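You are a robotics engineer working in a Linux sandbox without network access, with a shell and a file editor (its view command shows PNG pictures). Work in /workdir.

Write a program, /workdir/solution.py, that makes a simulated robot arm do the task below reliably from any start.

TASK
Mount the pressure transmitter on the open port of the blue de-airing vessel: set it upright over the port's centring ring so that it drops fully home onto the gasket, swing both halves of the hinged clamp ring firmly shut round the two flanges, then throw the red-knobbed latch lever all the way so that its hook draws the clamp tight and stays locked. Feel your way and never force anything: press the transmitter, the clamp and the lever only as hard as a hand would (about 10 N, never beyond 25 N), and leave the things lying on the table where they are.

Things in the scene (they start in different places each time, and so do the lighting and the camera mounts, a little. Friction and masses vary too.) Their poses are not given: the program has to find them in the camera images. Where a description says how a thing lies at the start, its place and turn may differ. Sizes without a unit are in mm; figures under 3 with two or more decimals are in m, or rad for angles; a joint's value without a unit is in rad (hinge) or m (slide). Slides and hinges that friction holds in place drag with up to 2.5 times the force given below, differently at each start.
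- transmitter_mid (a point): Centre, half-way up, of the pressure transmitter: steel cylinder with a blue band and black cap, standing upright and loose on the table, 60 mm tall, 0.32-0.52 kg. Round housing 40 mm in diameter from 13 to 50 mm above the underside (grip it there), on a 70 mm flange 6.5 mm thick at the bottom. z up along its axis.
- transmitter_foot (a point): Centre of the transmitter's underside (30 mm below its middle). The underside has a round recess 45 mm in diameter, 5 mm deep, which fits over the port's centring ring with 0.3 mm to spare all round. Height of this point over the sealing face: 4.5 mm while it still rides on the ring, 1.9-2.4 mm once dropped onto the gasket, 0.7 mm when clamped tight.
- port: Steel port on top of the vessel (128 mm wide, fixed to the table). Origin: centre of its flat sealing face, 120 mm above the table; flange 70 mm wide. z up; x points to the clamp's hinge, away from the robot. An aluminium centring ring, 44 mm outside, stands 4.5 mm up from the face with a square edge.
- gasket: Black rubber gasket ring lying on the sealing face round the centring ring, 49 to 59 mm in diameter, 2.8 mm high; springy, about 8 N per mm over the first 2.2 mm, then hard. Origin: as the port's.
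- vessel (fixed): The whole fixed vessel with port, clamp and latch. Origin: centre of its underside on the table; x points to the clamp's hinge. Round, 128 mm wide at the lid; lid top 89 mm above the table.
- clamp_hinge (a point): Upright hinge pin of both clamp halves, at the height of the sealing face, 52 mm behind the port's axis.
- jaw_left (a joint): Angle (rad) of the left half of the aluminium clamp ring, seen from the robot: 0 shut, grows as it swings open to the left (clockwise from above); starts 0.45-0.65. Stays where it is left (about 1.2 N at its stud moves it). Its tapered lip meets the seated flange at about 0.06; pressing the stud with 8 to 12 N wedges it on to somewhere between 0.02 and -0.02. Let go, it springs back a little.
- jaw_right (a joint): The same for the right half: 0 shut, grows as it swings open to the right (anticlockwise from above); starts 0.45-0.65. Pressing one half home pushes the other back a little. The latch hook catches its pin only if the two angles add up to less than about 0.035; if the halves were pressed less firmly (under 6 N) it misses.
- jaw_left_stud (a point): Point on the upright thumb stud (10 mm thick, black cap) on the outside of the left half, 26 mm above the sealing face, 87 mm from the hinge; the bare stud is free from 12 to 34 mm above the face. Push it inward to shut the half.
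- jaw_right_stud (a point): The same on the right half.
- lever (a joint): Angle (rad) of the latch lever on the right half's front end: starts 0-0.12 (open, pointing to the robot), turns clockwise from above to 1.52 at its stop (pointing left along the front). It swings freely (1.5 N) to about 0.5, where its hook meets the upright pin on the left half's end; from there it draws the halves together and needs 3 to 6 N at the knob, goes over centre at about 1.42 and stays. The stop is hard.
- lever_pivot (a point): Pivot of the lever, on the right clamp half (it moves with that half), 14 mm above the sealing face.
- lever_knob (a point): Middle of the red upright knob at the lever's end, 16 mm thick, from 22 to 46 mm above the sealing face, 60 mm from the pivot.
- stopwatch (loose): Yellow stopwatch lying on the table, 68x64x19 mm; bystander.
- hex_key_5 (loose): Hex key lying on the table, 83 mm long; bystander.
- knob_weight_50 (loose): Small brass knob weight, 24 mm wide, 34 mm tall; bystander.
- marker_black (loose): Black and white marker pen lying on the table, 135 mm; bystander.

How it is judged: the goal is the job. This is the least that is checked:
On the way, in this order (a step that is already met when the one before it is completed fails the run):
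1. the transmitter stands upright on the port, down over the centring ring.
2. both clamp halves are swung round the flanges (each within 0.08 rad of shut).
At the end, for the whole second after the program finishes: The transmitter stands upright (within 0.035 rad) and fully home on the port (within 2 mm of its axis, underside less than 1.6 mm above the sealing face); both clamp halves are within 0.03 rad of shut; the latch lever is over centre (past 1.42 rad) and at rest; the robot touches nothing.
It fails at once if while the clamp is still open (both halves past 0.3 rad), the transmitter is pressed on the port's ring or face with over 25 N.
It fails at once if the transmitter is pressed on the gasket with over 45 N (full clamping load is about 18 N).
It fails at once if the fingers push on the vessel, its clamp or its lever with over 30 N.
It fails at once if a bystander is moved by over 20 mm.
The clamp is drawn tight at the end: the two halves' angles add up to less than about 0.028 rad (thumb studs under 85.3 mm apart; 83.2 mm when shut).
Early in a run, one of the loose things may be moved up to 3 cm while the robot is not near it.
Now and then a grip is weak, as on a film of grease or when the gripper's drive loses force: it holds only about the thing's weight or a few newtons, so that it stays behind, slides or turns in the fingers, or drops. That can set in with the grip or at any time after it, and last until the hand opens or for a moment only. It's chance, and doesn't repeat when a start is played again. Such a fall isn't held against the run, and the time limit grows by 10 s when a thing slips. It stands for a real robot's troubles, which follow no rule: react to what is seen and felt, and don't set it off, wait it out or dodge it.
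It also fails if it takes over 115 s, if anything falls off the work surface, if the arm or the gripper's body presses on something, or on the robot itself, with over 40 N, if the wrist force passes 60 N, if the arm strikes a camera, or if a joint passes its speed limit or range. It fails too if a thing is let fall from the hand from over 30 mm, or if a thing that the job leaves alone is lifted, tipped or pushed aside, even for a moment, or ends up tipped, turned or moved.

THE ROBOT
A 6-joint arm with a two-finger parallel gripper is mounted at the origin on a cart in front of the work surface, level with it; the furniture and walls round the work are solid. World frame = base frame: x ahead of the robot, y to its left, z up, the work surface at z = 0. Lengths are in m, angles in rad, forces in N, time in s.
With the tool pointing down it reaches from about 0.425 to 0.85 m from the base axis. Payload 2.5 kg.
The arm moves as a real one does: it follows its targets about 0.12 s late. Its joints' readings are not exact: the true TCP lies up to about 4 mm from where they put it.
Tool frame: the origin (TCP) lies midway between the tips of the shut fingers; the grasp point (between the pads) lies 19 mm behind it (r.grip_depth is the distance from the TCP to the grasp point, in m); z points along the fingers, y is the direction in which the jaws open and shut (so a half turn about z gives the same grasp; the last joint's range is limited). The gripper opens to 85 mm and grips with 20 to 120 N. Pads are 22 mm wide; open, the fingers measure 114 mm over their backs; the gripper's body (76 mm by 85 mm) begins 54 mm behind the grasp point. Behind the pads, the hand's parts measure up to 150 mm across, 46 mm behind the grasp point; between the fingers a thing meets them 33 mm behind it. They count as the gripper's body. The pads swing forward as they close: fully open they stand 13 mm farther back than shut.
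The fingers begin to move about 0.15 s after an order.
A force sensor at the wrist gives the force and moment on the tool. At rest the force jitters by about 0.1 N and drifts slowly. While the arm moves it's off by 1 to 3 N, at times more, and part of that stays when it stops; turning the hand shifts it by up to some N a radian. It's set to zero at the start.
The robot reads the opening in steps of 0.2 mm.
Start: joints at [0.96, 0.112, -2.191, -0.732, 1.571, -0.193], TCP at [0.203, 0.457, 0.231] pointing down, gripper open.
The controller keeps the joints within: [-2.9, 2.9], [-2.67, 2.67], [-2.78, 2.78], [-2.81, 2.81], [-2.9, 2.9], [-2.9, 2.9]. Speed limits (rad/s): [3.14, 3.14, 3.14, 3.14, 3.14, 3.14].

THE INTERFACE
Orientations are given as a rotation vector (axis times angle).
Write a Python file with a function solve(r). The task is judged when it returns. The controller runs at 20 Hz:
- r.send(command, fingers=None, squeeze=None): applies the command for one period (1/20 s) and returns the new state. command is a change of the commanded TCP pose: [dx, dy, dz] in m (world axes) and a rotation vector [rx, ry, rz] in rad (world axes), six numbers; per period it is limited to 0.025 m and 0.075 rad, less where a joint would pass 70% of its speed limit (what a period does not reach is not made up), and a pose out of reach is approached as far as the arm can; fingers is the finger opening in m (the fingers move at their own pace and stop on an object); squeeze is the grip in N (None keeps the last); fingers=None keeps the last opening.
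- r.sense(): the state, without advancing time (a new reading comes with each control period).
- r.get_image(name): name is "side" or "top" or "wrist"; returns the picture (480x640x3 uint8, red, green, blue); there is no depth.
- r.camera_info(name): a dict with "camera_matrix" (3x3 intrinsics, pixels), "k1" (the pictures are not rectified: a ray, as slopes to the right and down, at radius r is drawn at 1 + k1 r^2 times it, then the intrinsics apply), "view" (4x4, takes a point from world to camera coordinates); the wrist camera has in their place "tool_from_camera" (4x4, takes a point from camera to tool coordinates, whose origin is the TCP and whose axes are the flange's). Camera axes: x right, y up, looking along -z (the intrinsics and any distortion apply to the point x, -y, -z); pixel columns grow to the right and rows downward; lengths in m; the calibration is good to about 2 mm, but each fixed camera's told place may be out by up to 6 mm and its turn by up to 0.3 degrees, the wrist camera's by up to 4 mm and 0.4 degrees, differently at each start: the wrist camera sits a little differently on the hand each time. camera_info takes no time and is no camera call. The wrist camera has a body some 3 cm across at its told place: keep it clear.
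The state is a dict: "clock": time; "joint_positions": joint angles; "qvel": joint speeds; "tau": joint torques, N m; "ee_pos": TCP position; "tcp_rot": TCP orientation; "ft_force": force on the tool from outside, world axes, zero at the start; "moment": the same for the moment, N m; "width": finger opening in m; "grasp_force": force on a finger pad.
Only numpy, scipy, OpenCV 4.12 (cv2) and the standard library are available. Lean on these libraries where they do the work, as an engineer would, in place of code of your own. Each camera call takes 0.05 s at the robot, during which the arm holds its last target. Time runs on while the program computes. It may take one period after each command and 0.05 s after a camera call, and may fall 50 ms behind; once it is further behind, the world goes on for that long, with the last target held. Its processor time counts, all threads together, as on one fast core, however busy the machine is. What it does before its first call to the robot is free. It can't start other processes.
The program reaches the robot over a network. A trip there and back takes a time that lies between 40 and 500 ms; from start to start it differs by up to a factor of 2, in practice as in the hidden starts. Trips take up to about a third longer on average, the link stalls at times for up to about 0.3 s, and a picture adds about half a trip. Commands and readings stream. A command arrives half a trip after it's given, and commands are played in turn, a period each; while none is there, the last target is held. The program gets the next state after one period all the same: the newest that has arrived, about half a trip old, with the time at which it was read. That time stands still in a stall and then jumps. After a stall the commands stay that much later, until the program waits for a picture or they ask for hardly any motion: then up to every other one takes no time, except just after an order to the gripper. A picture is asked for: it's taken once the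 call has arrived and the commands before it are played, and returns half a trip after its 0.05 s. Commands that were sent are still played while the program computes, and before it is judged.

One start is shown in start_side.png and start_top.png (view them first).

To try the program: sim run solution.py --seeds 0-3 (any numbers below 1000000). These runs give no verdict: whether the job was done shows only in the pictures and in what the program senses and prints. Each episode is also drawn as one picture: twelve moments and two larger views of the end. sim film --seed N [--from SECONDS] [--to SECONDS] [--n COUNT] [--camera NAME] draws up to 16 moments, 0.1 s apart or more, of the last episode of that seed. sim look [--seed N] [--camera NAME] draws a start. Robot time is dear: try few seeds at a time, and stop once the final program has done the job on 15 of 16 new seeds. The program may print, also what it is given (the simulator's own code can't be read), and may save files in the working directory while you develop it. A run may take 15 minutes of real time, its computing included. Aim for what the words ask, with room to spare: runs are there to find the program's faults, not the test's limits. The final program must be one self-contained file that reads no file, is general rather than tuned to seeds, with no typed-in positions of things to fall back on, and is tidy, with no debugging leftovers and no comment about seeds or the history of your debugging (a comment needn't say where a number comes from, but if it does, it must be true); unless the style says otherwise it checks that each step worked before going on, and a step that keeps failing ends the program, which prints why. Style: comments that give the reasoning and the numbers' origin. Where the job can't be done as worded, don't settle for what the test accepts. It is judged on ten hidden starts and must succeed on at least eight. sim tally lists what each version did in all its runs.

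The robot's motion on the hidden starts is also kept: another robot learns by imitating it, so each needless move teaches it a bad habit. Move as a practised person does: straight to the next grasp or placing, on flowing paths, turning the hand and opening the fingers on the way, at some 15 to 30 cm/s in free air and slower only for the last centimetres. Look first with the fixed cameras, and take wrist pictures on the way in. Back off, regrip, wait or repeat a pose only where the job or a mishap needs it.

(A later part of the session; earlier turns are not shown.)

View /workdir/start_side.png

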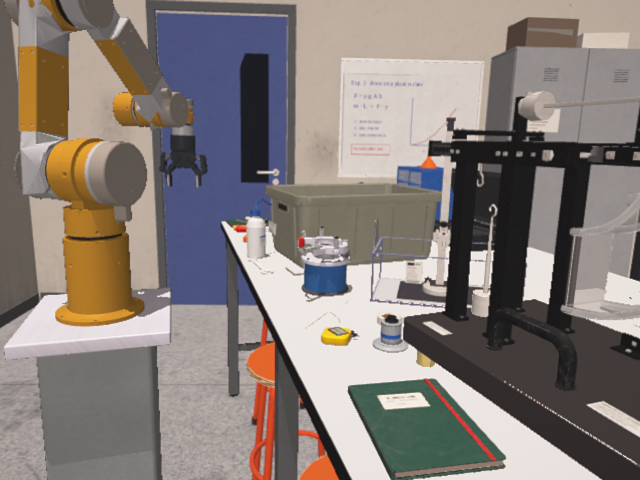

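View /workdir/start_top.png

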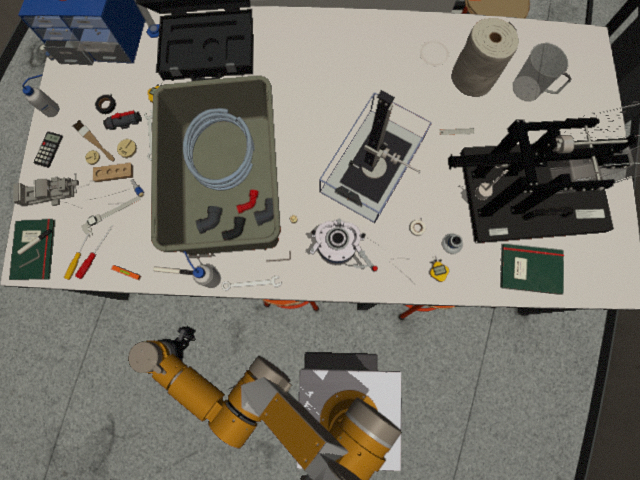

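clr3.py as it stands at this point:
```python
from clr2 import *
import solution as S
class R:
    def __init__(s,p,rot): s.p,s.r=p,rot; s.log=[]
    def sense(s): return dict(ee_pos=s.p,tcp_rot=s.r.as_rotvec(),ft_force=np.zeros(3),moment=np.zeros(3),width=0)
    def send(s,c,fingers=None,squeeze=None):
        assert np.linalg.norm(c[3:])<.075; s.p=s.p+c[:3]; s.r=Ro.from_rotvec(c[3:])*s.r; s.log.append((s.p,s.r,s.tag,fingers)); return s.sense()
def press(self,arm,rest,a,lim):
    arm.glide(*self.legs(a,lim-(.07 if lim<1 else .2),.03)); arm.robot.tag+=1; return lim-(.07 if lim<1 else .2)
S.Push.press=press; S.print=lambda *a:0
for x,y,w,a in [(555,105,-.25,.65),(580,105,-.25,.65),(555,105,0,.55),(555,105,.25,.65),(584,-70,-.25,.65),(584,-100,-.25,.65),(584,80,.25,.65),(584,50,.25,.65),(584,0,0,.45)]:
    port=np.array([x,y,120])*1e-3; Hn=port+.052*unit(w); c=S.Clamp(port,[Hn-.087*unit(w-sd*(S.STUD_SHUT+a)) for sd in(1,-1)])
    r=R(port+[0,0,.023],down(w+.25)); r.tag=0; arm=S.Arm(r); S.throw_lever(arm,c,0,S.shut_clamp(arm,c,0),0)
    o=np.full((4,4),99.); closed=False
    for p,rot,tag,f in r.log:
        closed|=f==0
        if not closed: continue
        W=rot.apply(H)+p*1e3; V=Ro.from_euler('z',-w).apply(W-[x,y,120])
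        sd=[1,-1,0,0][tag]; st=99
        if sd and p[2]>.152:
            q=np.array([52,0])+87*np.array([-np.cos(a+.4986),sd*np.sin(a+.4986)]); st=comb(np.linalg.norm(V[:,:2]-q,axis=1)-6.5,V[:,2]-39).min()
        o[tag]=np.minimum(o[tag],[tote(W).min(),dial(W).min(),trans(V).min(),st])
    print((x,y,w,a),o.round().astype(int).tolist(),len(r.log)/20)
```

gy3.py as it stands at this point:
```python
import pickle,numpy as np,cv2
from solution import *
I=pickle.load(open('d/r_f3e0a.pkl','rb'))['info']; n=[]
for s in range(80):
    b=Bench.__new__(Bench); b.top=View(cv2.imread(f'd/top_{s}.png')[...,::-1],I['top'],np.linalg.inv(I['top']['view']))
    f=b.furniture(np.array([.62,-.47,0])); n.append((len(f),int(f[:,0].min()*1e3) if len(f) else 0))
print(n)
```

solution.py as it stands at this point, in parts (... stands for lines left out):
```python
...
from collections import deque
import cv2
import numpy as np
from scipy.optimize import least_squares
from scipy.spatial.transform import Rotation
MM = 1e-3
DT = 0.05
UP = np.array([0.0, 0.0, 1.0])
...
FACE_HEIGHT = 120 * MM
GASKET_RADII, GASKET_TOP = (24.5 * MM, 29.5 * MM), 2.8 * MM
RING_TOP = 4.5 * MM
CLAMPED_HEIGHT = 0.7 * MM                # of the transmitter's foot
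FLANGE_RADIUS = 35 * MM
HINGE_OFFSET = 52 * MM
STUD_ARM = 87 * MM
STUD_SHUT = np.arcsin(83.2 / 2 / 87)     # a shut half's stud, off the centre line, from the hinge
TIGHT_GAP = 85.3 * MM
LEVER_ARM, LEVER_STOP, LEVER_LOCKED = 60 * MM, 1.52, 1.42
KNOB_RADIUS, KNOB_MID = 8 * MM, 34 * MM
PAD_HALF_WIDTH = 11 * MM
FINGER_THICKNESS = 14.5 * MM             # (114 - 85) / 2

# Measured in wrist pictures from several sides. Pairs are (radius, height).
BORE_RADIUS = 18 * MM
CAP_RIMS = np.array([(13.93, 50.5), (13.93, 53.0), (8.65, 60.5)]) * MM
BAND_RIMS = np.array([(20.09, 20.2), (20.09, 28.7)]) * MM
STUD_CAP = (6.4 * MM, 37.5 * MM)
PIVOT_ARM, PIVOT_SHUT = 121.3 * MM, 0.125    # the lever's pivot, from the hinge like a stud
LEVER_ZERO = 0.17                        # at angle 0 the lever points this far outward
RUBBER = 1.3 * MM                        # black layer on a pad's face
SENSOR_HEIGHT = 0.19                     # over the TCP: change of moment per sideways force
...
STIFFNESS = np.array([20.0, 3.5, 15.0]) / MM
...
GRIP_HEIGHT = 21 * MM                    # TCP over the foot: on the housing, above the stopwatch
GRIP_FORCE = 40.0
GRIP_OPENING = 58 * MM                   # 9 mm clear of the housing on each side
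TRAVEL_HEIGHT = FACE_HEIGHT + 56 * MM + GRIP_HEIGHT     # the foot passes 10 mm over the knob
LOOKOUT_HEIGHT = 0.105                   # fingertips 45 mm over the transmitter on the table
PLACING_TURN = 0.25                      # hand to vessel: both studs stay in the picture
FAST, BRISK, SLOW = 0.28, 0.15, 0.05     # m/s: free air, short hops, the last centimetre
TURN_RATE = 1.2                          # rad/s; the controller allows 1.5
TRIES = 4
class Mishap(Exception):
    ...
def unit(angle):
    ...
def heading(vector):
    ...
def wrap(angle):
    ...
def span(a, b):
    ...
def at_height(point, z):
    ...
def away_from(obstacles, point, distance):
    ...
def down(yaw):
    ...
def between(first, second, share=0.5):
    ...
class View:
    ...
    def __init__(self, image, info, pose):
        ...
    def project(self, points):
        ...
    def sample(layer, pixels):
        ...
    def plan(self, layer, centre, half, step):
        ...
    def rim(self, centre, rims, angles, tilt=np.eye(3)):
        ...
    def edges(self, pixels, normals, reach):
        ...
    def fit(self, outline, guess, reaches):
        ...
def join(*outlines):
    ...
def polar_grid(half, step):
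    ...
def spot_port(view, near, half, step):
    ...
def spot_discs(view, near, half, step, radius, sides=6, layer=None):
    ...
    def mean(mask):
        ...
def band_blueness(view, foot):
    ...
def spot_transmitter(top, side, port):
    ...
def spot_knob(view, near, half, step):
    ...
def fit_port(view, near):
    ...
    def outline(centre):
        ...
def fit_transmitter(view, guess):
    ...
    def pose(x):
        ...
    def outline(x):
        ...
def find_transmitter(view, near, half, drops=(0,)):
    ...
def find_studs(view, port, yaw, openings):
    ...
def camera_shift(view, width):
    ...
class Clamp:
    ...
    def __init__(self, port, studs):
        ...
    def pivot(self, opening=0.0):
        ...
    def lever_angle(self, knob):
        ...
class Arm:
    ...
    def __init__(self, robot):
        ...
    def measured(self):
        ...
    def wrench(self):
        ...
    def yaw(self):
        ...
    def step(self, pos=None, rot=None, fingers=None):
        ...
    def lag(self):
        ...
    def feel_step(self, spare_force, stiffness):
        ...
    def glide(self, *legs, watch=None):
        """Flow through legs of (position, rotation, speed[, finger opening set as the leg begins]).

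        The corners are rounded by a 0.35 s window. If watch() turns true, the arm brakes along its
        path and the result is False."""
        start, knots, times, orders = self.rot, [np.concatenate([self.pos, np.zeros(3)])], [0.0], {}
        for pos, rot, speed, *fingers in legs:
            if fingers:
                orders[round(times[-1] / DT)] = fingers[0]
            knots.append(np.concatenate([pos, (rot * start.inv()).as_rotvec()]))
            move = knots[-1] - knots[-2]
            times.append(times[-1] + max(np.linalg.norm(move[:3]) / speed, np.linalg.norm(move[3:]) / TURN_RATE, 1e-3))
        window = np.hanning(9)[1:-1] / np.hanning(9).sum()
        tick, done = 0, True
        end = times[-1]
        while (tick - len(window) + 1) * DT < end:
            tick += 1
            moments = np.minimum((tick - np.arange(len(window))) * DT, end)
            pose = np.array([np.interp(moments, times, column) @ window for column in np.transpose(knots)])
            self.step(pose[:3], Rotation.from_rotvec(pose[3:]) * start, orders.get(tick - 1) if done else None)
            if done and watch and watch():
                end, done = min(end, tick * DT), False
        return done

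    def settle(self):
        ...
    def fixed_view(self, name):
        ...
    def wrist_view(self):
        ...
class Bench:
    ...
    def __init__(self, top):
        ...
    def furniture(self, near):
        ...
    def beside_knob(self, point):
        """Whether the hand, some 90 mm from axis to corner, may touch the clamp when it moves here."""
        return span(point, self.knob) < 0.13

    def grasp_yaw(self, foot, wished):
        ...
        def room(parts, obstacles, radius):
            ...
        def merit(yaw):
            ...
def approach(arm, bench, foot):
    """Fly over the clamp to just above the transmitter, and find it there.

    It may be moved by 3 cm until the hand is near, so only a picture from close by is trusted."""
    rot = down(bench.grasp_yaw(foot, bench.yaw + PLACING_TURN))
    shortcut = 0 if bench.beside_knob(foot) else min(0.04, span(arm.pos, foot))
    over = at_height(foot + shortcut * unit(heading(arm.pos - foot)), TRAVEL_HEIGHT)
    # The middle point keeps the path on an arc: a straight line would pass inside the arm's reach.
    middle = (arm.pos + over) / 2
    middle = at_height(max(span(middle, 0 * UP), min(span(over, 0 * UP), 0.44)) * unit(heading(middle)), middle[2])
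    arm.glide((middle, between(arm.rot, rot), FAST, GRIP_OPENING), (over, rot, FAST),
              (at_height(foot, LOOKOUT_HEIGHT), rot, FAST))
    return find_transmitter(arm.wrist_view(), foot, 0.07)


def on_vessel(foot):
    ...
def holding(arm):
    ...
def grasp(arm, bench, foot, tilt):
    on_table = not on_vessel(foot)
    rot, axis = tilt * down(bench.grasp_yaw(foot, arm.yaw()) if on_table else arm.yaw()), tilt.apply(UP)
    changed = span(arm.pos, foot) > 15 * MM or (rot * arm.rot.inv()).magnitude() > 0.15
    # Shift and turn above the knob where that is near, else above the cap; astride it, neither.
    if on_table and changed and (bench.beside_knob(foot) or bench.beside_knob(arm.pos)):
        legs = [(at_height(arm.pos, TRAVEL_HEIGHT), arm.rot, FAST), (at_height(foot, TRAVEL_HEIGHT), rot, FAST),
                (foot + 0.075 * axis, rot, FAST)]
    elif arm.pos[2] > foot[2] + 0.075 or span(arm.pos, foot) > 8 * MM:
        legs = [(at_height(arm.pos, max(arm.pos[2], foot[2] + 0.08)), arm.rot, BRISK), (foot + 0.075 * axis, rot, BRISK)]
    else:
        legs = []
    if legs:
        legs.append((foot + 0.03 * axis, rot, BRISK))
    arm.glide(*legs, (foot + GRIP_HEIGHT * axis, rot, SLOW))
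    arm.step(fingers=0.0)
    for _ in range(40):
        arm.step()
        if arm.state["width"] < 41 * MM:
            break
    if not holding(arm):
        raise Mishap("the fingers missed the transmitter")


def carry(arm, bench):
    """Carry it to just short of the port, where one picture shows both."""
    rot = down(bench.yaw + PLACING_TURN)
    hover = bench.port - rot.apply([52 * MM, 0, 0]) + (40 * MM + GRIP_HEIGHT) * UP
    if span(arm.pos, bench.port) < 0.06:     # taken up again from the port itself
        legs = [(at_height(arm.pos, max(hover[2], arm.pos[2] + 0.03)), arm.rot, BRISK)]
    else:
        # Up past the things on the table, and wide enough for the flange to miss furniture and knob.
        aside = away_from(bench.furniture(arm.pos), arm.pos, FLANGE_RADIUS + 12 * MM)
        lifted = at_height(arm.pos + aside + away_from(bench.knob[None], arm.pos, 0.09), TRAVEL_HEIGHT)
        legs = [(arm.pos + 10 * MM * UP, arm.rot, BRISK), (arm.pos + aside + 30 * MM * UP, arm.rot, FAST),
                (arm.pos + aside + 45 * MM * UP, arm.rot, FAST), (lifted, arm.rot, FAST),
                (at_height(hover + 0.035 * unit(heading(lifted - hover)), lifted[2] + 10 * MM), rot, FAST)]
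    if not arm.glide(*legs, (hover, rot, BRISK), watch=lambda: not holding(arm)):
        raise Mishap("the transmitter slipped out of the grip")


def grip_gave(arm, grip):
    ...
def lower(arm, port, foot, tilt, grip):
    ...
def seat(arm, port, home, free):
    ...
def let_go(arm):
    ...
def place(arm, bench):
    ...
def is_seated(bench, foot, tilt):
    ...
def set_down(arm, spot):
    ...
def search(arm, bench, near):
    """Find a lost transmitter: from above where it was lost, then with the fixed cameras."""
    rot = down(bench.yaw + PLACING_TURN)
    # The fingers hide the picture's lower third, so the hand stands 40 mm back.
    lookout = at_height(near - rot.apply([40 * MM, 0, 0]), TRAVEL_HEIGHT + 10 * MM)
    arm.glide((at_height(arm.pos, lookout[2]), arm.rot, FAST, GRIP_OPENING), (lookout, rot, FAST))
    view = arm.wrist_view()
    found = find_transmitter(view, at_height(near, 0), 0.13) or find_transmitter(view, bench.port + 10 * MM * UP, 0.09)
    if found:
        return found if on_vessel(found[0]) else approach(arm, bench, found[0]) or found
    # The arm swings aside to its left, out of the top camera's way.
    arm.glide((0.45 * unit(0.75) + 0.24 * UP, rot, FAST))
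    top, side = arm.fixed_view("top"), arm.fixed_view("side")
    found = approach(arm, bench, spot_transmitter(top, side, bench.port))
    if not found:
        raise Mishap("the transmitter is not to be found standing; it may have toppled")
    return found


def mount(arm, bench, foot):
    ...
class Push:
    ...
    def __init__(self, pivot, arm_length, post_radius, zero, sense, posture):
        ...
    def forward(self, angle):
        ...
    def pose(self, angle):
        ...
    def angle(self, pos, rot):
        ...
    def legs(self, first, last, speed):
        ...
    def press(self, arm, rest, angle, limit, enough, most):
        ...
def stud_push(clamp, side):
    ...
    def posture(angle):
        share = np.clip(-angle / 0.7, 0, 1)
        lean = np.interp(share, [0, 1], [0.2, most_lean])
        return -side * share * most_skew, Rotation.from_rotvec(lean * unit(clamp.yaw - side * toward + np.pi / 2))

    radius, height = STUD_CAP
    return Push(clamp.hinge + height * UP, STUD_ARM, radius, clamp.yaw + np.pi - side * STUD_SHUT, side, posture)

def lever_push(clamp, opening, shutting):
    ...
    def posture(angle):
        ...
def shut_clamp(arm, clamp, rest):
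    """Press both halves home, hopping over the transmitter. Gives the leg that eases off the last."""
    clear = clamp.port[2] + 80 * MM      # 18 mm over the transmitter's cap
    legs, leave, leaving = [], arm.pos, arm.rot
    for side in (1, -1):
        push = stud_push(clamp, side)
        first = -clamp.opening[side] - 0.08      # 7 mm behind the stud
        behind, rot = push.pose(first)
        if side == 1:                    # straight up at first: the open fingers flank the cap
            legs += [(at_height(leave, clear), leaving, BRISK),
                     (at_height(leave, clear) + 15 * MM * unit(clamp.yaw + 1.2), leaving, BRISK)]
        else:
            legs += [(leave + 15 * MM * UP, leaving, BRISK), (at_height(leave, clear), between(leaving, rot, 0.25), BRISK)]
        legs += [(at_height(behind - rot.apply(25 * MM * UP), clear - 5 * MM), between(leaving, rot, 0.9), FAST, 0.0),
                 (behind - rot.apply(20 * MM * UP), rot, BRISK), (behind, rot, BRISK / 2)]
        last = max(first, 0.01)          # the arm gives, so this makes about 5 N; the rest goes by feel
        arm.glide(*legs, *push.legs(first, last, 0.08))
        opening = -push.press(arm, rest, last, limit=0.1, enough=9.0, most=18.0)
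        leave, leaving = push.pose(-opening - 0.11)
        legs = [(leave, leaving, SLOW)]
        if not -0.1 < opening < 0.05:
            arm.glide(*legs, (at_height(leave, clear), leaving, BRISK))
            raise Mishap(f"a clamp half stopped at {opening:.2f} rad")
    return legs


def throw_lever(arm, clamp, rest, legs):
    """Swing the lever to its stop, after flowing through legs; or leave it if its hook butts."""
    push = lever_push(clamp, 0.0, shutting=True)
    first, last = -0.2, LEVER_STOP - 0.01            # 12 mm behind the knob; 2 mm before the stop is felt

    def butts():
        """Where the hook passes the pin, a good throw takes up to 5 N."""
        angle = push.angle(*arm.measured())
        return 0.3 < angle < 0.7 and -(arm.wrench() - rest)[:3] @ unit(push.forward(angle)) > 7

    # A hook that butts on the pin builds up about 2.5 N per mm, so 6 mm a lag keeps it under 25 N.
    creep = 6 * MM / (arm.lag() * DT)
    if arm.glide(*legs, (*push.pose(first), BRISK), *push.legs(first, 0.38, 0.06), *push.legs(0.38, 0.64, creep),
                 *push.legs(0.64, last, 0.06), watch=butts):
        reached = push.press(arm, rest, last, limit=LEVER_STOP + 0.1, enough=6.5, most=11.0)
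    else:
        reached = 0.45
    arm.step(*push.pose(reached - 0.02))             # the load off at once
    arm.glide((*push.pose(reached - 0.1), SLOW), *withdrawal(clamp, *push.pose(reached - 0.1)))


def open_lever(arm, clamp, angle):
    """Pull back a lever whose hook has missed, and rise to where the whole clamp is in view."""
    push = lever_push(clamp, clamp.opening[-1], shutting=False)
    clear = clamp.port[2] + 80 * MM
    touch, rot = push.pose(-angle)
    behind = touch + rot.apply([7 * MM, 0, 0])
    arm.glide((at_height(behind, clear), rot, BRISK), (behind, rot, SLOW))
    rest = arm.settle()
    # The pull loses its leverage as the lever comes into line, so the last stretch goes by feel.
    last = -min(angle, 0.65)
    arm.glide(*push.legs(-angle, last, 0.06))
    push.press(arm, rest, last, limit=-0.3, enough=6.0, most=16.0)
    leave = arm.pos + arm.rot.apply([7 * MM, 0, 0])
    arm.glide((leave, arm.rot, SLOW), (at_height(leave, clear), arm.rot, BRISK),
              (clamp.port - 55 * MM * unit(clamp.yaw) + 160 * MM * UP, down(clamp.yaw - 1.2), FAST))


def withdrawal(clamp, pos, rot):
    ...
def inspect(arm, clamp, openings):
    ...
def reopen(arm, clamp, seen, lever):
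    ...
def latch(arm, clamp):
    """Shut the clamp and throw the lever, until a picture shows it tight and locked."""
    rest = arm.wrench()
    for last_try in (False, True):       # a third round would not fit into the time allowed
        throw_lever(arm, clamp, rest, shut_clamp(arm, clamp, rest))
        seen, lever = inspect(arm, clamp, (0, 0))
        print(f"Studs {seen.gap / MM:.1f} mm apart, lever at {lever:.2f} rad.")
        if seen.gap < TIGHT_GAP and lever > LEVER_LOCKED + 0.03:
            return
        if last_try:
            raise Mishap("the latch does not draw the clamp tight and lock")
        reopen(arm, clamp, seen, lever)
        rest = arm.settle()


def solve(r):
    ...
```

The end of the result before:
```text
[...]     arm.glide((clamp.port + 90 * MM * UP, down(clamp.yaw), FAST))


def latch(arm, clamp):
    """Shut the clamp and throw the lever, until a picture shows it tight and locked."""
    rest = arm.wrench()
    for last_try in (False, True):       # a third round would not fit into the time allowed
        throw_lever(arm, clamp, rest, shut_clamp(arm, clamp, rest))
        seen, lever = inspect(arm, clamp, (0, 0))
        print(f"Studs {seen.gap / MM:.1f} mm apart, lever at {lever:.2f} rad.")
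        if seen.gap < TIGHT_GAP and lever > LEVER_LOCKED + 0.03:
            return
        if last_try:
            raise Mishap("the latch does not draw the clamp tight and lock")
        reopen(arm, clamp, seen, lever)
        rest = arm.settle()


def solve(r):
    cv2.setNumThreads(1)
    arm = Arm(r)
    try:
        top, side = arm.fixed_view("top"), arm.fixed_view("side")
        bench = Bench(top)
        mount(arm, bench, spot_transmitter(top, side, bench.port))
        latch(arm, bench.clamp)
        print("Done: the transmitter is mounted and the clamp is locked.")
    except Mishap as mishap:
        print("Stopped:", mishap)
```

```bash
cd /workdir && python3 - <<'E'
s=open('solution.py').read()
def rep(a,b):
    global s
    assert a in s,a
    s=s.replace(a,b)
rep("FINGER_THICKNESS = 14.5 * MM             # (114 - 85) / 2\n","")
rep("# a third round would not fit into the time allowed","# a second miss has a cause that more pressing will not cure")
rep('"""Whether the hand, some 90 mm from axis to corner, may touch the clamp when it moves here."""','"""Whether the hand may touch the clamp if it turns here: its camera sweeps a 95 mm radius."""')
rep('''            times.append(times[-1] + max(np.linalg.norm(move[:3]) / speed, np.linalg.norm(move[3:]) / TURN_RATE, 1e-3))
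''','''            takes = max(np.linalg.norm(move[:3]) / speed, np.linalg.norm(move[3:]) / TURN_RATE, 1e-3)
            times.append(times[-1] + takes)
''')
rep('''    middle = at_height(max(span(middle, 0 * UP), min(span(over, 0 * UP), 0.44)) * unit(heading(middle)), middle[2])
''','''    radius = max(span(middle, 0 * UP), min(span(over, 0 * UP), 0.44))
    middle = at_height(radius * unit(heading(middle)), middle[2])
''')
rep('''        legs = [(at_height(arm.pos, TRAVEL_HEIGHT), arm.rot, FAST), (at_height(foot, TRAVEL_HEIGHT), rot, FAST),
                (foot + 0.075 * axis, rot, FAST)]
''','''        legs = [(at_height(arm.pos, TRAVEL_HEIGHT), arm.rot, FAST),
                (at_height(foot, TRAVEL_HEIGHT), rot, FAST), (foot + 0.075 * axis, rot, FAST)]
''')
rep('''arm.rot, BRISK), (foot + 0.075 * axis, rot, BRISK)]''','''arm.rot, BRISK),
                (foot + 0.075 * axis, rot, BRISK)]''')
rep('''    found = find_transmitter(view, at_height(near, 0), 0.13) or find_transmitter(view, bench.port + 10 * MM * UP, 0.09)
''','''    found = (find_transmitter(view, at_height(near, 0), 0.13)
             or find_transmitter(view, bench.port + 10 * MM * UP, 0.09))
''')
rep('''        return -side * share * most_skew, Rotation.from_rotvec(lean * unit(clamp.yaw - side * toward + np.pi / 2))

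    radius, height = STUD_CAP
    return Push(clamp.hinge + height * UP, STUD_ARM, radius, clamp.yaw + np.pi - side * STUD_SHUT, side, posture)
''','''        about = unit(clamp.yaw - side * toward + np.pi / 2)
        return -side * share * most_skew, Rotation.from_rotvec(lean * about)

    radius, height = STUD_CAP
    shut = clamp.yaw + np.pi - side * STUD_SHUT
    return Push(clamp.hinge + height * UP, STUD_ARM, radius, shut, side, posture)
''')
rep('''            legs += [(leave + 15 * MM * UP, leaving, BRISK), (at_height(leave, clear), between(leaving, rot, 0.25), BRISK)]
        legs += [(at_height(behind - rot.apply(25 * MM * UP), clear - 5 * MM), between(leaving, rot, 0.9), FAST, 0.0),
''','''            legs += [(leave + 15 * MM * UP, leaving, BRISK),
                     (at_height(leave, clear), between(leaving, rot, 0.25), BRISK)]
        above = at_height(behind - rot.apply(25 * MM * UP), clear - 5 * MM)
        legs += [(above, between(leaving, rot, 0.9), FAST, 0.0),
''')
rep('''    if arm.glide(*legs, (*push.pose(first), BRISK), *push.legs(first, 0.38, 0.06), *push.legs(0.38, 0.64, creep),
                 *push.legs(0.64, last, 0.06), watch=butts):
''','''    swing = push.legs(first, 0.38, 0.06) + push.legs(0.38, 0.64, creep) + push.legs(0.64, last, 0.06)
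    if arm.glide(*legs, (*push.pose(first), BRISK), *swing, watch=butts):
''')
rep('''    """Pull back a lever whose hook has missed,''','''    """Pull back a lever whose hook has butted or missed,''')
open('solution.py','w').write(s)
E
awk 'length>112{print FNR": "length}' solution.py; python3 -c "import solution"; sim run solution.py --seeds 100-103
```

```text
seed 100: ran (35.88 s, 0.58 s of it while the program computed)
  peaks (forces smoothed over 0.04 s; joint_speed as a share of its limit): {'wrist_N': 12.55, 'joint_speed': 0.53}
  printed:
    Studs 83.5 mm apart, lever at 1.52 rad.
    Done: the transmitter is mounted and the clamp is locked.
seed 101: ran (33.66 s, 0.61 s of it while the program computed)
  peaks (forces smoothed over 0.04 s; joint_speed as a share of its limit): {'wrist_N': 11.13, 'joint_speed': 0.38}
  printed:
    Studs 83.6 mm apart, lever at 1.52 rad.
    Done: the transmitter is mounted and the clamp is locked.
seed 102: ran (32.14 s, 0.62 s of it while the program computed)
  peaks (forces smoothed over 0.04 s; joint_speed as a share of its limit): {'wrist_N': 11.41, 'joint_speed': 0.38}
  printed:
    Studs 83.7 mm apart, lever at 1.51 rad.
    Done: the transmitter is mounted and the clamp is locked.
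seed 103: ran (36.95 s, 0.6 s of it while the program computed)
  peaks (forces smoothed over 0.04 s; joint_speed as a share of its limit): {'wrist_N': 13.63, 'joint_speed': 0.36}
  printed:
    Studs 83.4 mm apart, lever at 1.49 rad.
    Done: the transmitter is mounted and the clamp is locked.
seed 100 drawn, picture: /workdir/pics/film_45_100.png
seed 101 drawn, picture: /workdir/pics/film_45_101.png
seed 102 drawn, picture: /workdir/pics/film_45_102.png
seed 103 drawn, picture: /workdir/pics/film_45_103.png
4 run
```

View /workdir/pics/film_45_103.png

```bash
cd /workdir && sim run solution.py --seeds 104-107
```

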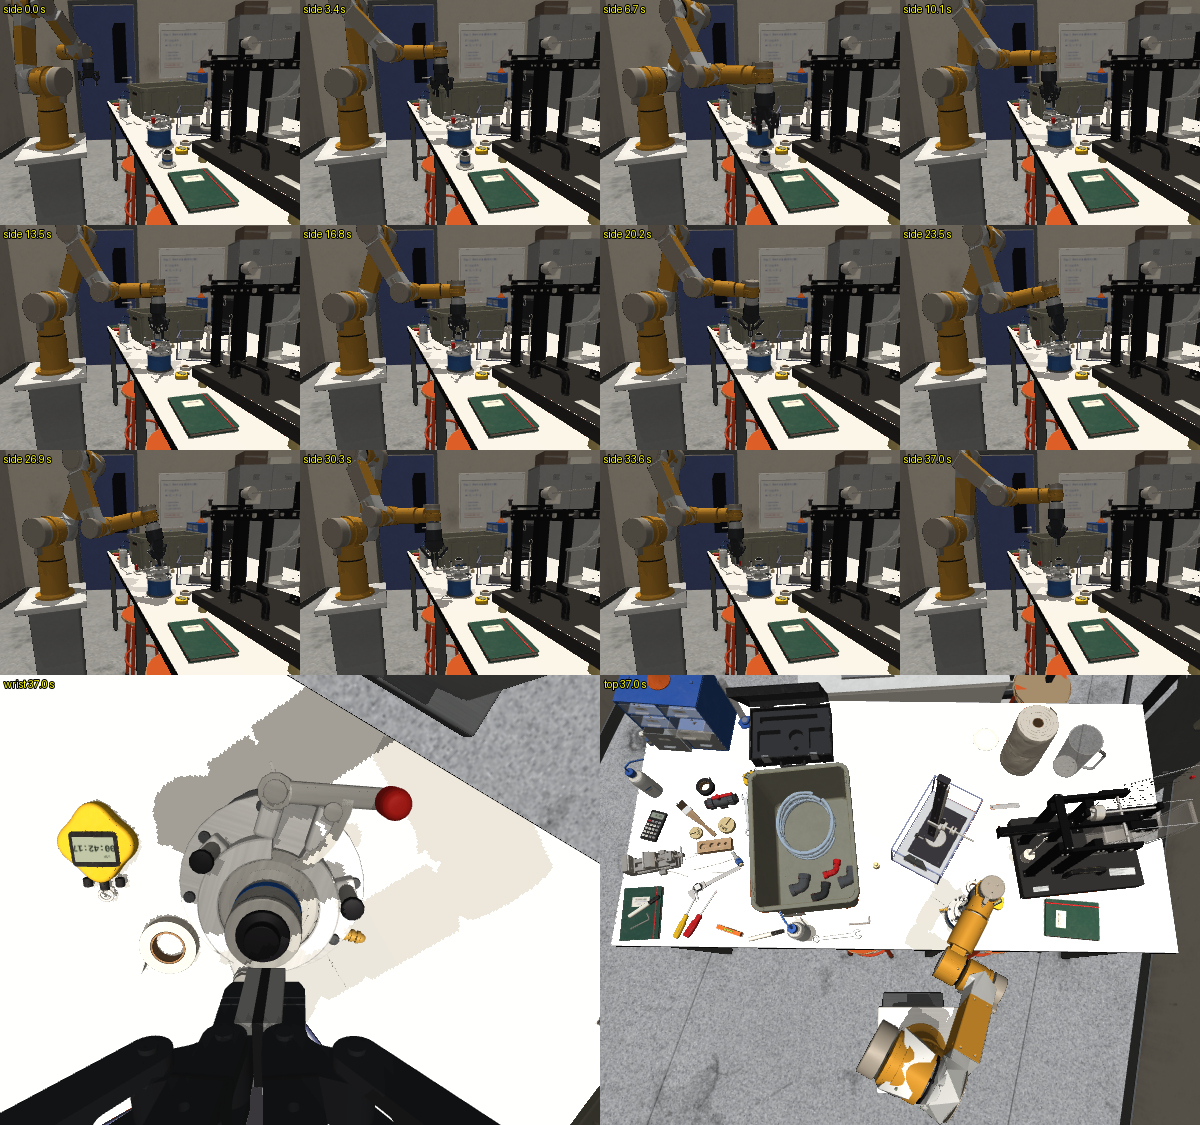

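```text
seed 104: ran (31.92 s, 0.61 s of it while the program computed)
  peaks (forces smoothed over 0.04 s; joint_speed as a share of its limit): {'wrist_N': 10.77, 'joint_speed': 0.39}
  printed:
    Studs 83.5 mm apart, lever at 1.47 rad.
    Done: the transmitter is mounted and the clamp is locked.
seed 105: ran (39.62 s, 0.59 s of it while the program computed)
  peaks (forces smoothed over 0.04 s; joint_speed as a share of its limit): {'wrist_N': 10.61, 'joint_speed': 0.39}
  printed:
    Studs 82.8 mm apart, lever at 1.48 rad.
    Done: the transmitter is mounted and the clamp is locked.
seed 106: ran (35.82 s, 0.6 s of it while the program computed)
  peaks (forces smoothed over 0.04 s; joint_speed as a share of its limit): {'wrist_N': 12.7, 'joint_speed': 0.38}
  printed:
    Studs 83.5 mm apart, lever at 1.51 rad.
    Done: the transmitter is mounted and the clamp is locked.
seed 107: ran (39.15 s, 0.64 s of it while the program computed)
  peaks (forces smoothed over 0.04 s; joint_speed as a share of its limit): {'wrist_N': 11.02, 'joint_speed': 0.38}
  printed:
    Studs 82.8 mm apart, lever at 1.49 rad.
    Done: the transmitter is mounted and the clamp is locked.
seed 104 drawn, picture: /workdir/pics/film_49_104.png
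seed 105 drawn, picture: /workdir/pics/film_49_105.png
seed 106 drawn, picture: /workdir/pics/film_49_106.png
seed 107 drawn, picture: /workdir/pics/film_49_107.png
4 run
```

```bash
cd /workdir && sim run solution.py --seeds 108-111 | grep -v drawn; sim run solution.py --seeds 112-115; sim tally | tail -12
```

```text
seed 108: ran (36.16 s, 0.62 s of it while the program computed)
  peaks (forces smoothed over 0.04 s; joint_speed as a share of its limit): {'wrist_N': 11.27, 'joint_speed': 0.39}
  printed:
    Studs 83.1 mm apart, lever at 1.52 rad.
    Done: the transmitter is mounted and the clamp is locked.
seed 109: ran (33.51 s, 0.62 s of it while the program computed)
  peaks (forces smoothed over 0.04 s; joint_speed as a share of its limit): {'wrist_N': 11.89, 'joint_speed': 0.38}
  printed:
    Studs 83.5 mm apart, lever at 1.53 rad.
    Done: the transmitter is mounted and the clamp is locked.
seed 110: ran (34.54 s, 0.6 s of it while the program computed)
  peaks (forces smoothed over 0.04 s; joint_speed as a share of its limit): {'wrist_N': 10.33, 'joint_speed': 0.38}
  printed:
    Studs 83.1 mm apart, lever at 1.53 rad.
    Done: the transmitter is mounted and the clamp is locked.
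seed 111: ran (34.82 s, 0.6 s of it while the program computed)
  peaks (forces smoothed over 0.04 s; joint_speed as a share of its limit): {'wrist_N': 10.98, 'joint_speed': 0.37}
  printed:
    Studs 82.2 mm apart, lever at 1.49 rad.
    Done: the transmitter is mounted and the clamp is locked.
4 run
seed 112: ran (34.43 s, 0.62 s of it while the program computed)
  peaks (forces smoothed over 0.04 s; joint_speed as a share of its limit): {'wrist_N': 10.65, 'joint_speed': 0.39}
  printed:
    Studs 83.5 mm apart, lever at 1.51 rad.
    Done: the transmitter is mounted and the clamp is locked.
seed 113: ran (32.27 s, 0.64 s of it while the program computed)
  peaks (forces smoothed over 0.04 s; joint_speed as a share of its limit): {'wrist_N': 10.86, 'joint_speed': 0.39}
  printed:
    Studs 83.5 mm apart, lever at 1.52 rad.
    Done: the transmitter is mounted and the clamp is locked.
seed 114: ran (34.86 s, 0.64 s of it while the program computed)
  peaks (forces smoothed over 0.04 s; joint_speed as a share of its limit): {'wrist_N': 12.46, 'joint_speed': 0.38}
  printed:
    Studs 83.6 mm apart, lever at 1.53 rad.
    Done: the transmitter is mounted and the clamp is locked.
seed 115: ran (34.69 s, 0.61 s of it while the program computed)
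  peaks (forces smoothed over 0.04 s; joint_speed as a share of its limit): {'wrist_N': 12.05, 'joint_speed': 0.38}
  printed:
    Studs 83.5 mm apart, lever at 1.50 rad.
    Done: the transmitter is mounted and the clamp is locked.
seed 112 drawn, picture: /workdir/pics/film_57_112.png
seed 113 drawn, picture: /workdir/pics/film_57_113.png
seed 114 drawn, picture: /workdir/pics/film_57_114.png
seed 115 drawn, picture: /workdir/pics/film_57_115.png
4 run
version 14, dev.py: 1 runs, on seeds 9; peak wrist force 18 N, highest fall 0 mm, largest shift of a thing to be left alone 0 mm
version 15, dev.py: 1 runs, on seeds 10; peak wrist force 12 N, highest fall 0 mm, largest shift of a thing to be left alone 0 mm
version 16, dev.py: 1 runs, on seeds 11; peak wrist force 12 N, highest fall 6 mm, largest shift of a thing to be left alone 0 mm
version 17, dev.py: 1 runs, on seeds 12; peak wrist force 14 N, highest fall 0 mm, largest shift of a thing to be left alone 0 mm
version 18, dev.py: 1 runs, on seeds 9; peak wrist force 33 N, highest fall 0 mm, largest shift of a thing to be left alone 0 mm
version 19, dev.py: 1 runs, on seeds 9; peak wrist force 11 N, highest fall 0 mm, largest shift of a thing to be left alone 0 mm
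version 20, dev.py: 1 runs, on seeds 9; peak wrist force 11 N, highest fall 0 mm, largest shift of a thing to be left alone 0 mm
version 21, dev.py: 1 runs, on seeds 13; peak wrist force 60 N, highest fall 0 mm, largest shift of a thing to be left alone 0 mm
version 22, dev.py: 1 runs, on seeds 13; peak wrist force 23 N, highest fall 0 mm, largest shift of a thing to be left alone 0 mm
version 23, dev.py: 4 runs, on seeds 14-17; peak wrist force 65 N, highest fall 0 mm, largest shift of a thing to be left alone 0 mm
version 24, dev.py: 3 runs, on seeds 14-15,27; peak wrist force 20 N, highest fall 0 mm, largest shift of a thing to be left alone 0 mm
version 25, solution.py as it stands: 16 runs, on seeds 100-115; peak wrist force 14 N, highest fall 0 mm, largest shift of a thing to be left alone 0 mm
```

```bash
cd /workdir && python3 - <<'E'
import glob,cv2,numpy as np,pickle
t=[cv2.putText(cv2.resize(cv2.imread(glob.glob(f'pics/film_*_{s}.png')[-1])[675:1030,60:520],(460,355)),str(s),(5,25),0,.8,(0,0,255),2) for s in range(100,116)]
cv2.imwrite('m.png',np.vstack([np.hstack(t[i:i+4]) for i in range(0,16,4)]))
import solution as S
from solution import *
d=pickle.load(open('d/r_f3e0a.pkl','rb'))
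class R:
    def __init__(s): s.st=dict(d['ims'][2][2]); s.path=[]
    def sense(s): return dict(s.st)
    def camera_info(s,n): return d['info'][n]
    def get_image(s,n): return d['ims'][{'top':0,'side':1,'wrist':2}[n]][1]
    def send(s,c,fingers=None,squeeze=None):
        assert np.isfinite(c).all() and np.linalg.norm(c[:3])<.025 and np.linalg.norm(c[3:])<.075
        s.st['ee_pos']=s.st['ee_pos']+c[:3]; s.st['tcp_rot']=(Rotation.from_rotvec(c[3:])*Rotation.from_rotvec(s.st['tcp_rot'])).as_rotvec(); s.st['clock']+=.05
        if fingers is not None: s.st['width']=max(fingers,.0386)
        s.path.append(s.st['ee_pos']); return dict(s.st)
r=R(); arm=Arm(r); b=Bench(arm.fixed_view('top')); foot=np.array([.5,-.35,0])
S.find_transmitter=lambda *a,**k:(foot,Rotation.identity())
f=search(arm,b,foot+[0,0,.05]); grasp(arm,b,*f); carry(arm,b); print((np.array(r.path[::6])*1e3).round().tolist())
E
```

View /workdir/m.png

```text
[[494.0, -416.0, 111.0], [494.0, -416.0, 167.0], [486.0, -402.0, 207.0], [470.0, -377.0, 207.0], [464.0, -366.0, 207.0], [464.0, -366.0, 206.0], [480.0, -359.0, 155.0], [500.0, -350.0, 105.0], [500.0, -350.0, 105.0], [500.0, -350.0, 83.0], [500.0, -350.0, 39.0], [500.0, -350.0, 21.0], [500.0, -350.0, 23.0], [500.0, -350.0, 82.0], [500.0, -350.0, 166.0], [505.0, -297.0, 199.0], [512.0, -213.0, 202.0], [519.0, -130.0, 206.0], [524.0, -78.0, 190.0]]
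```

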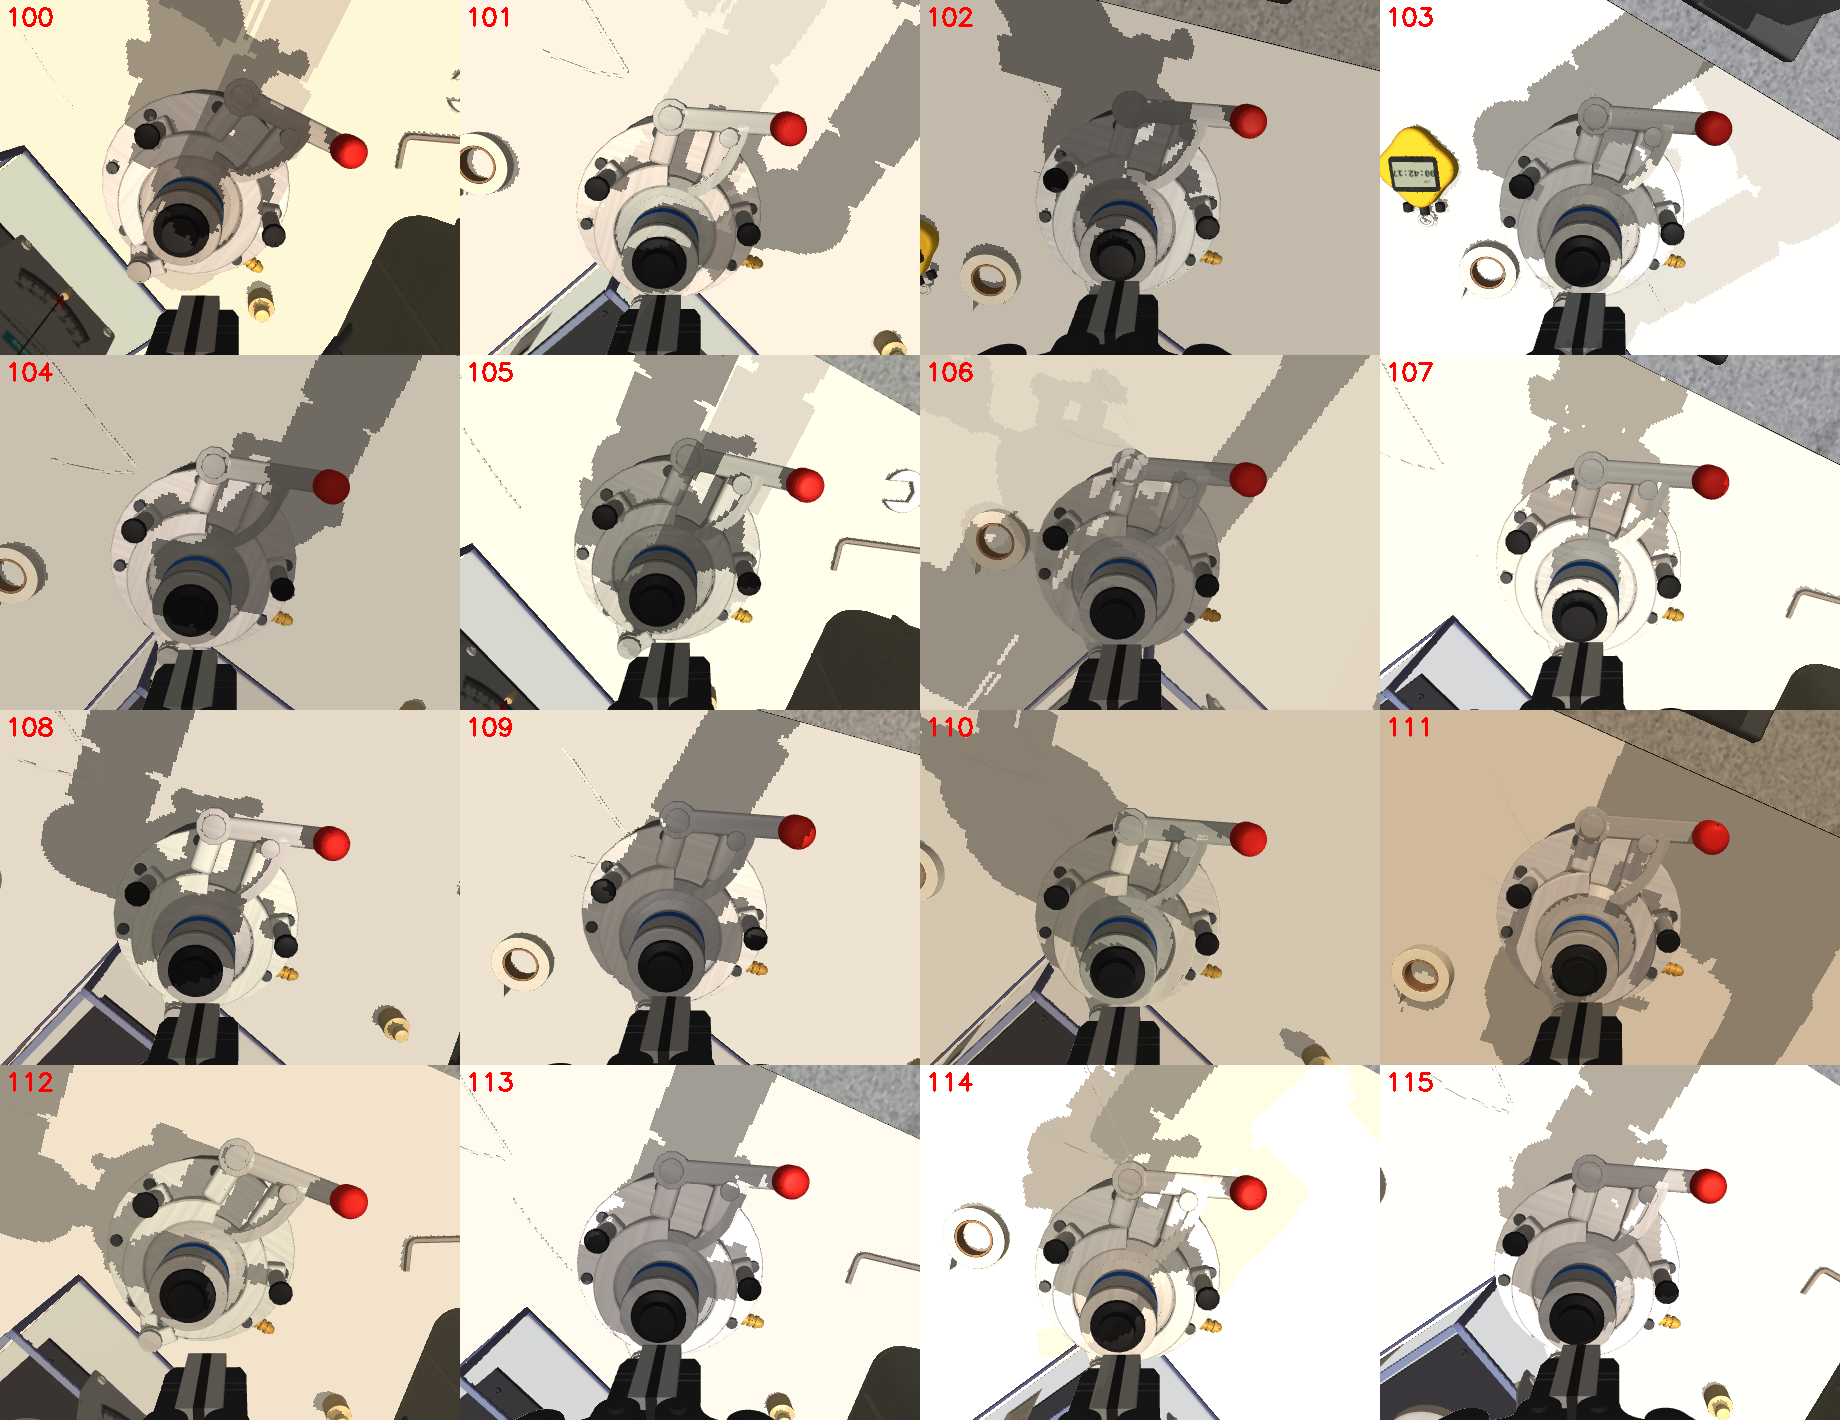

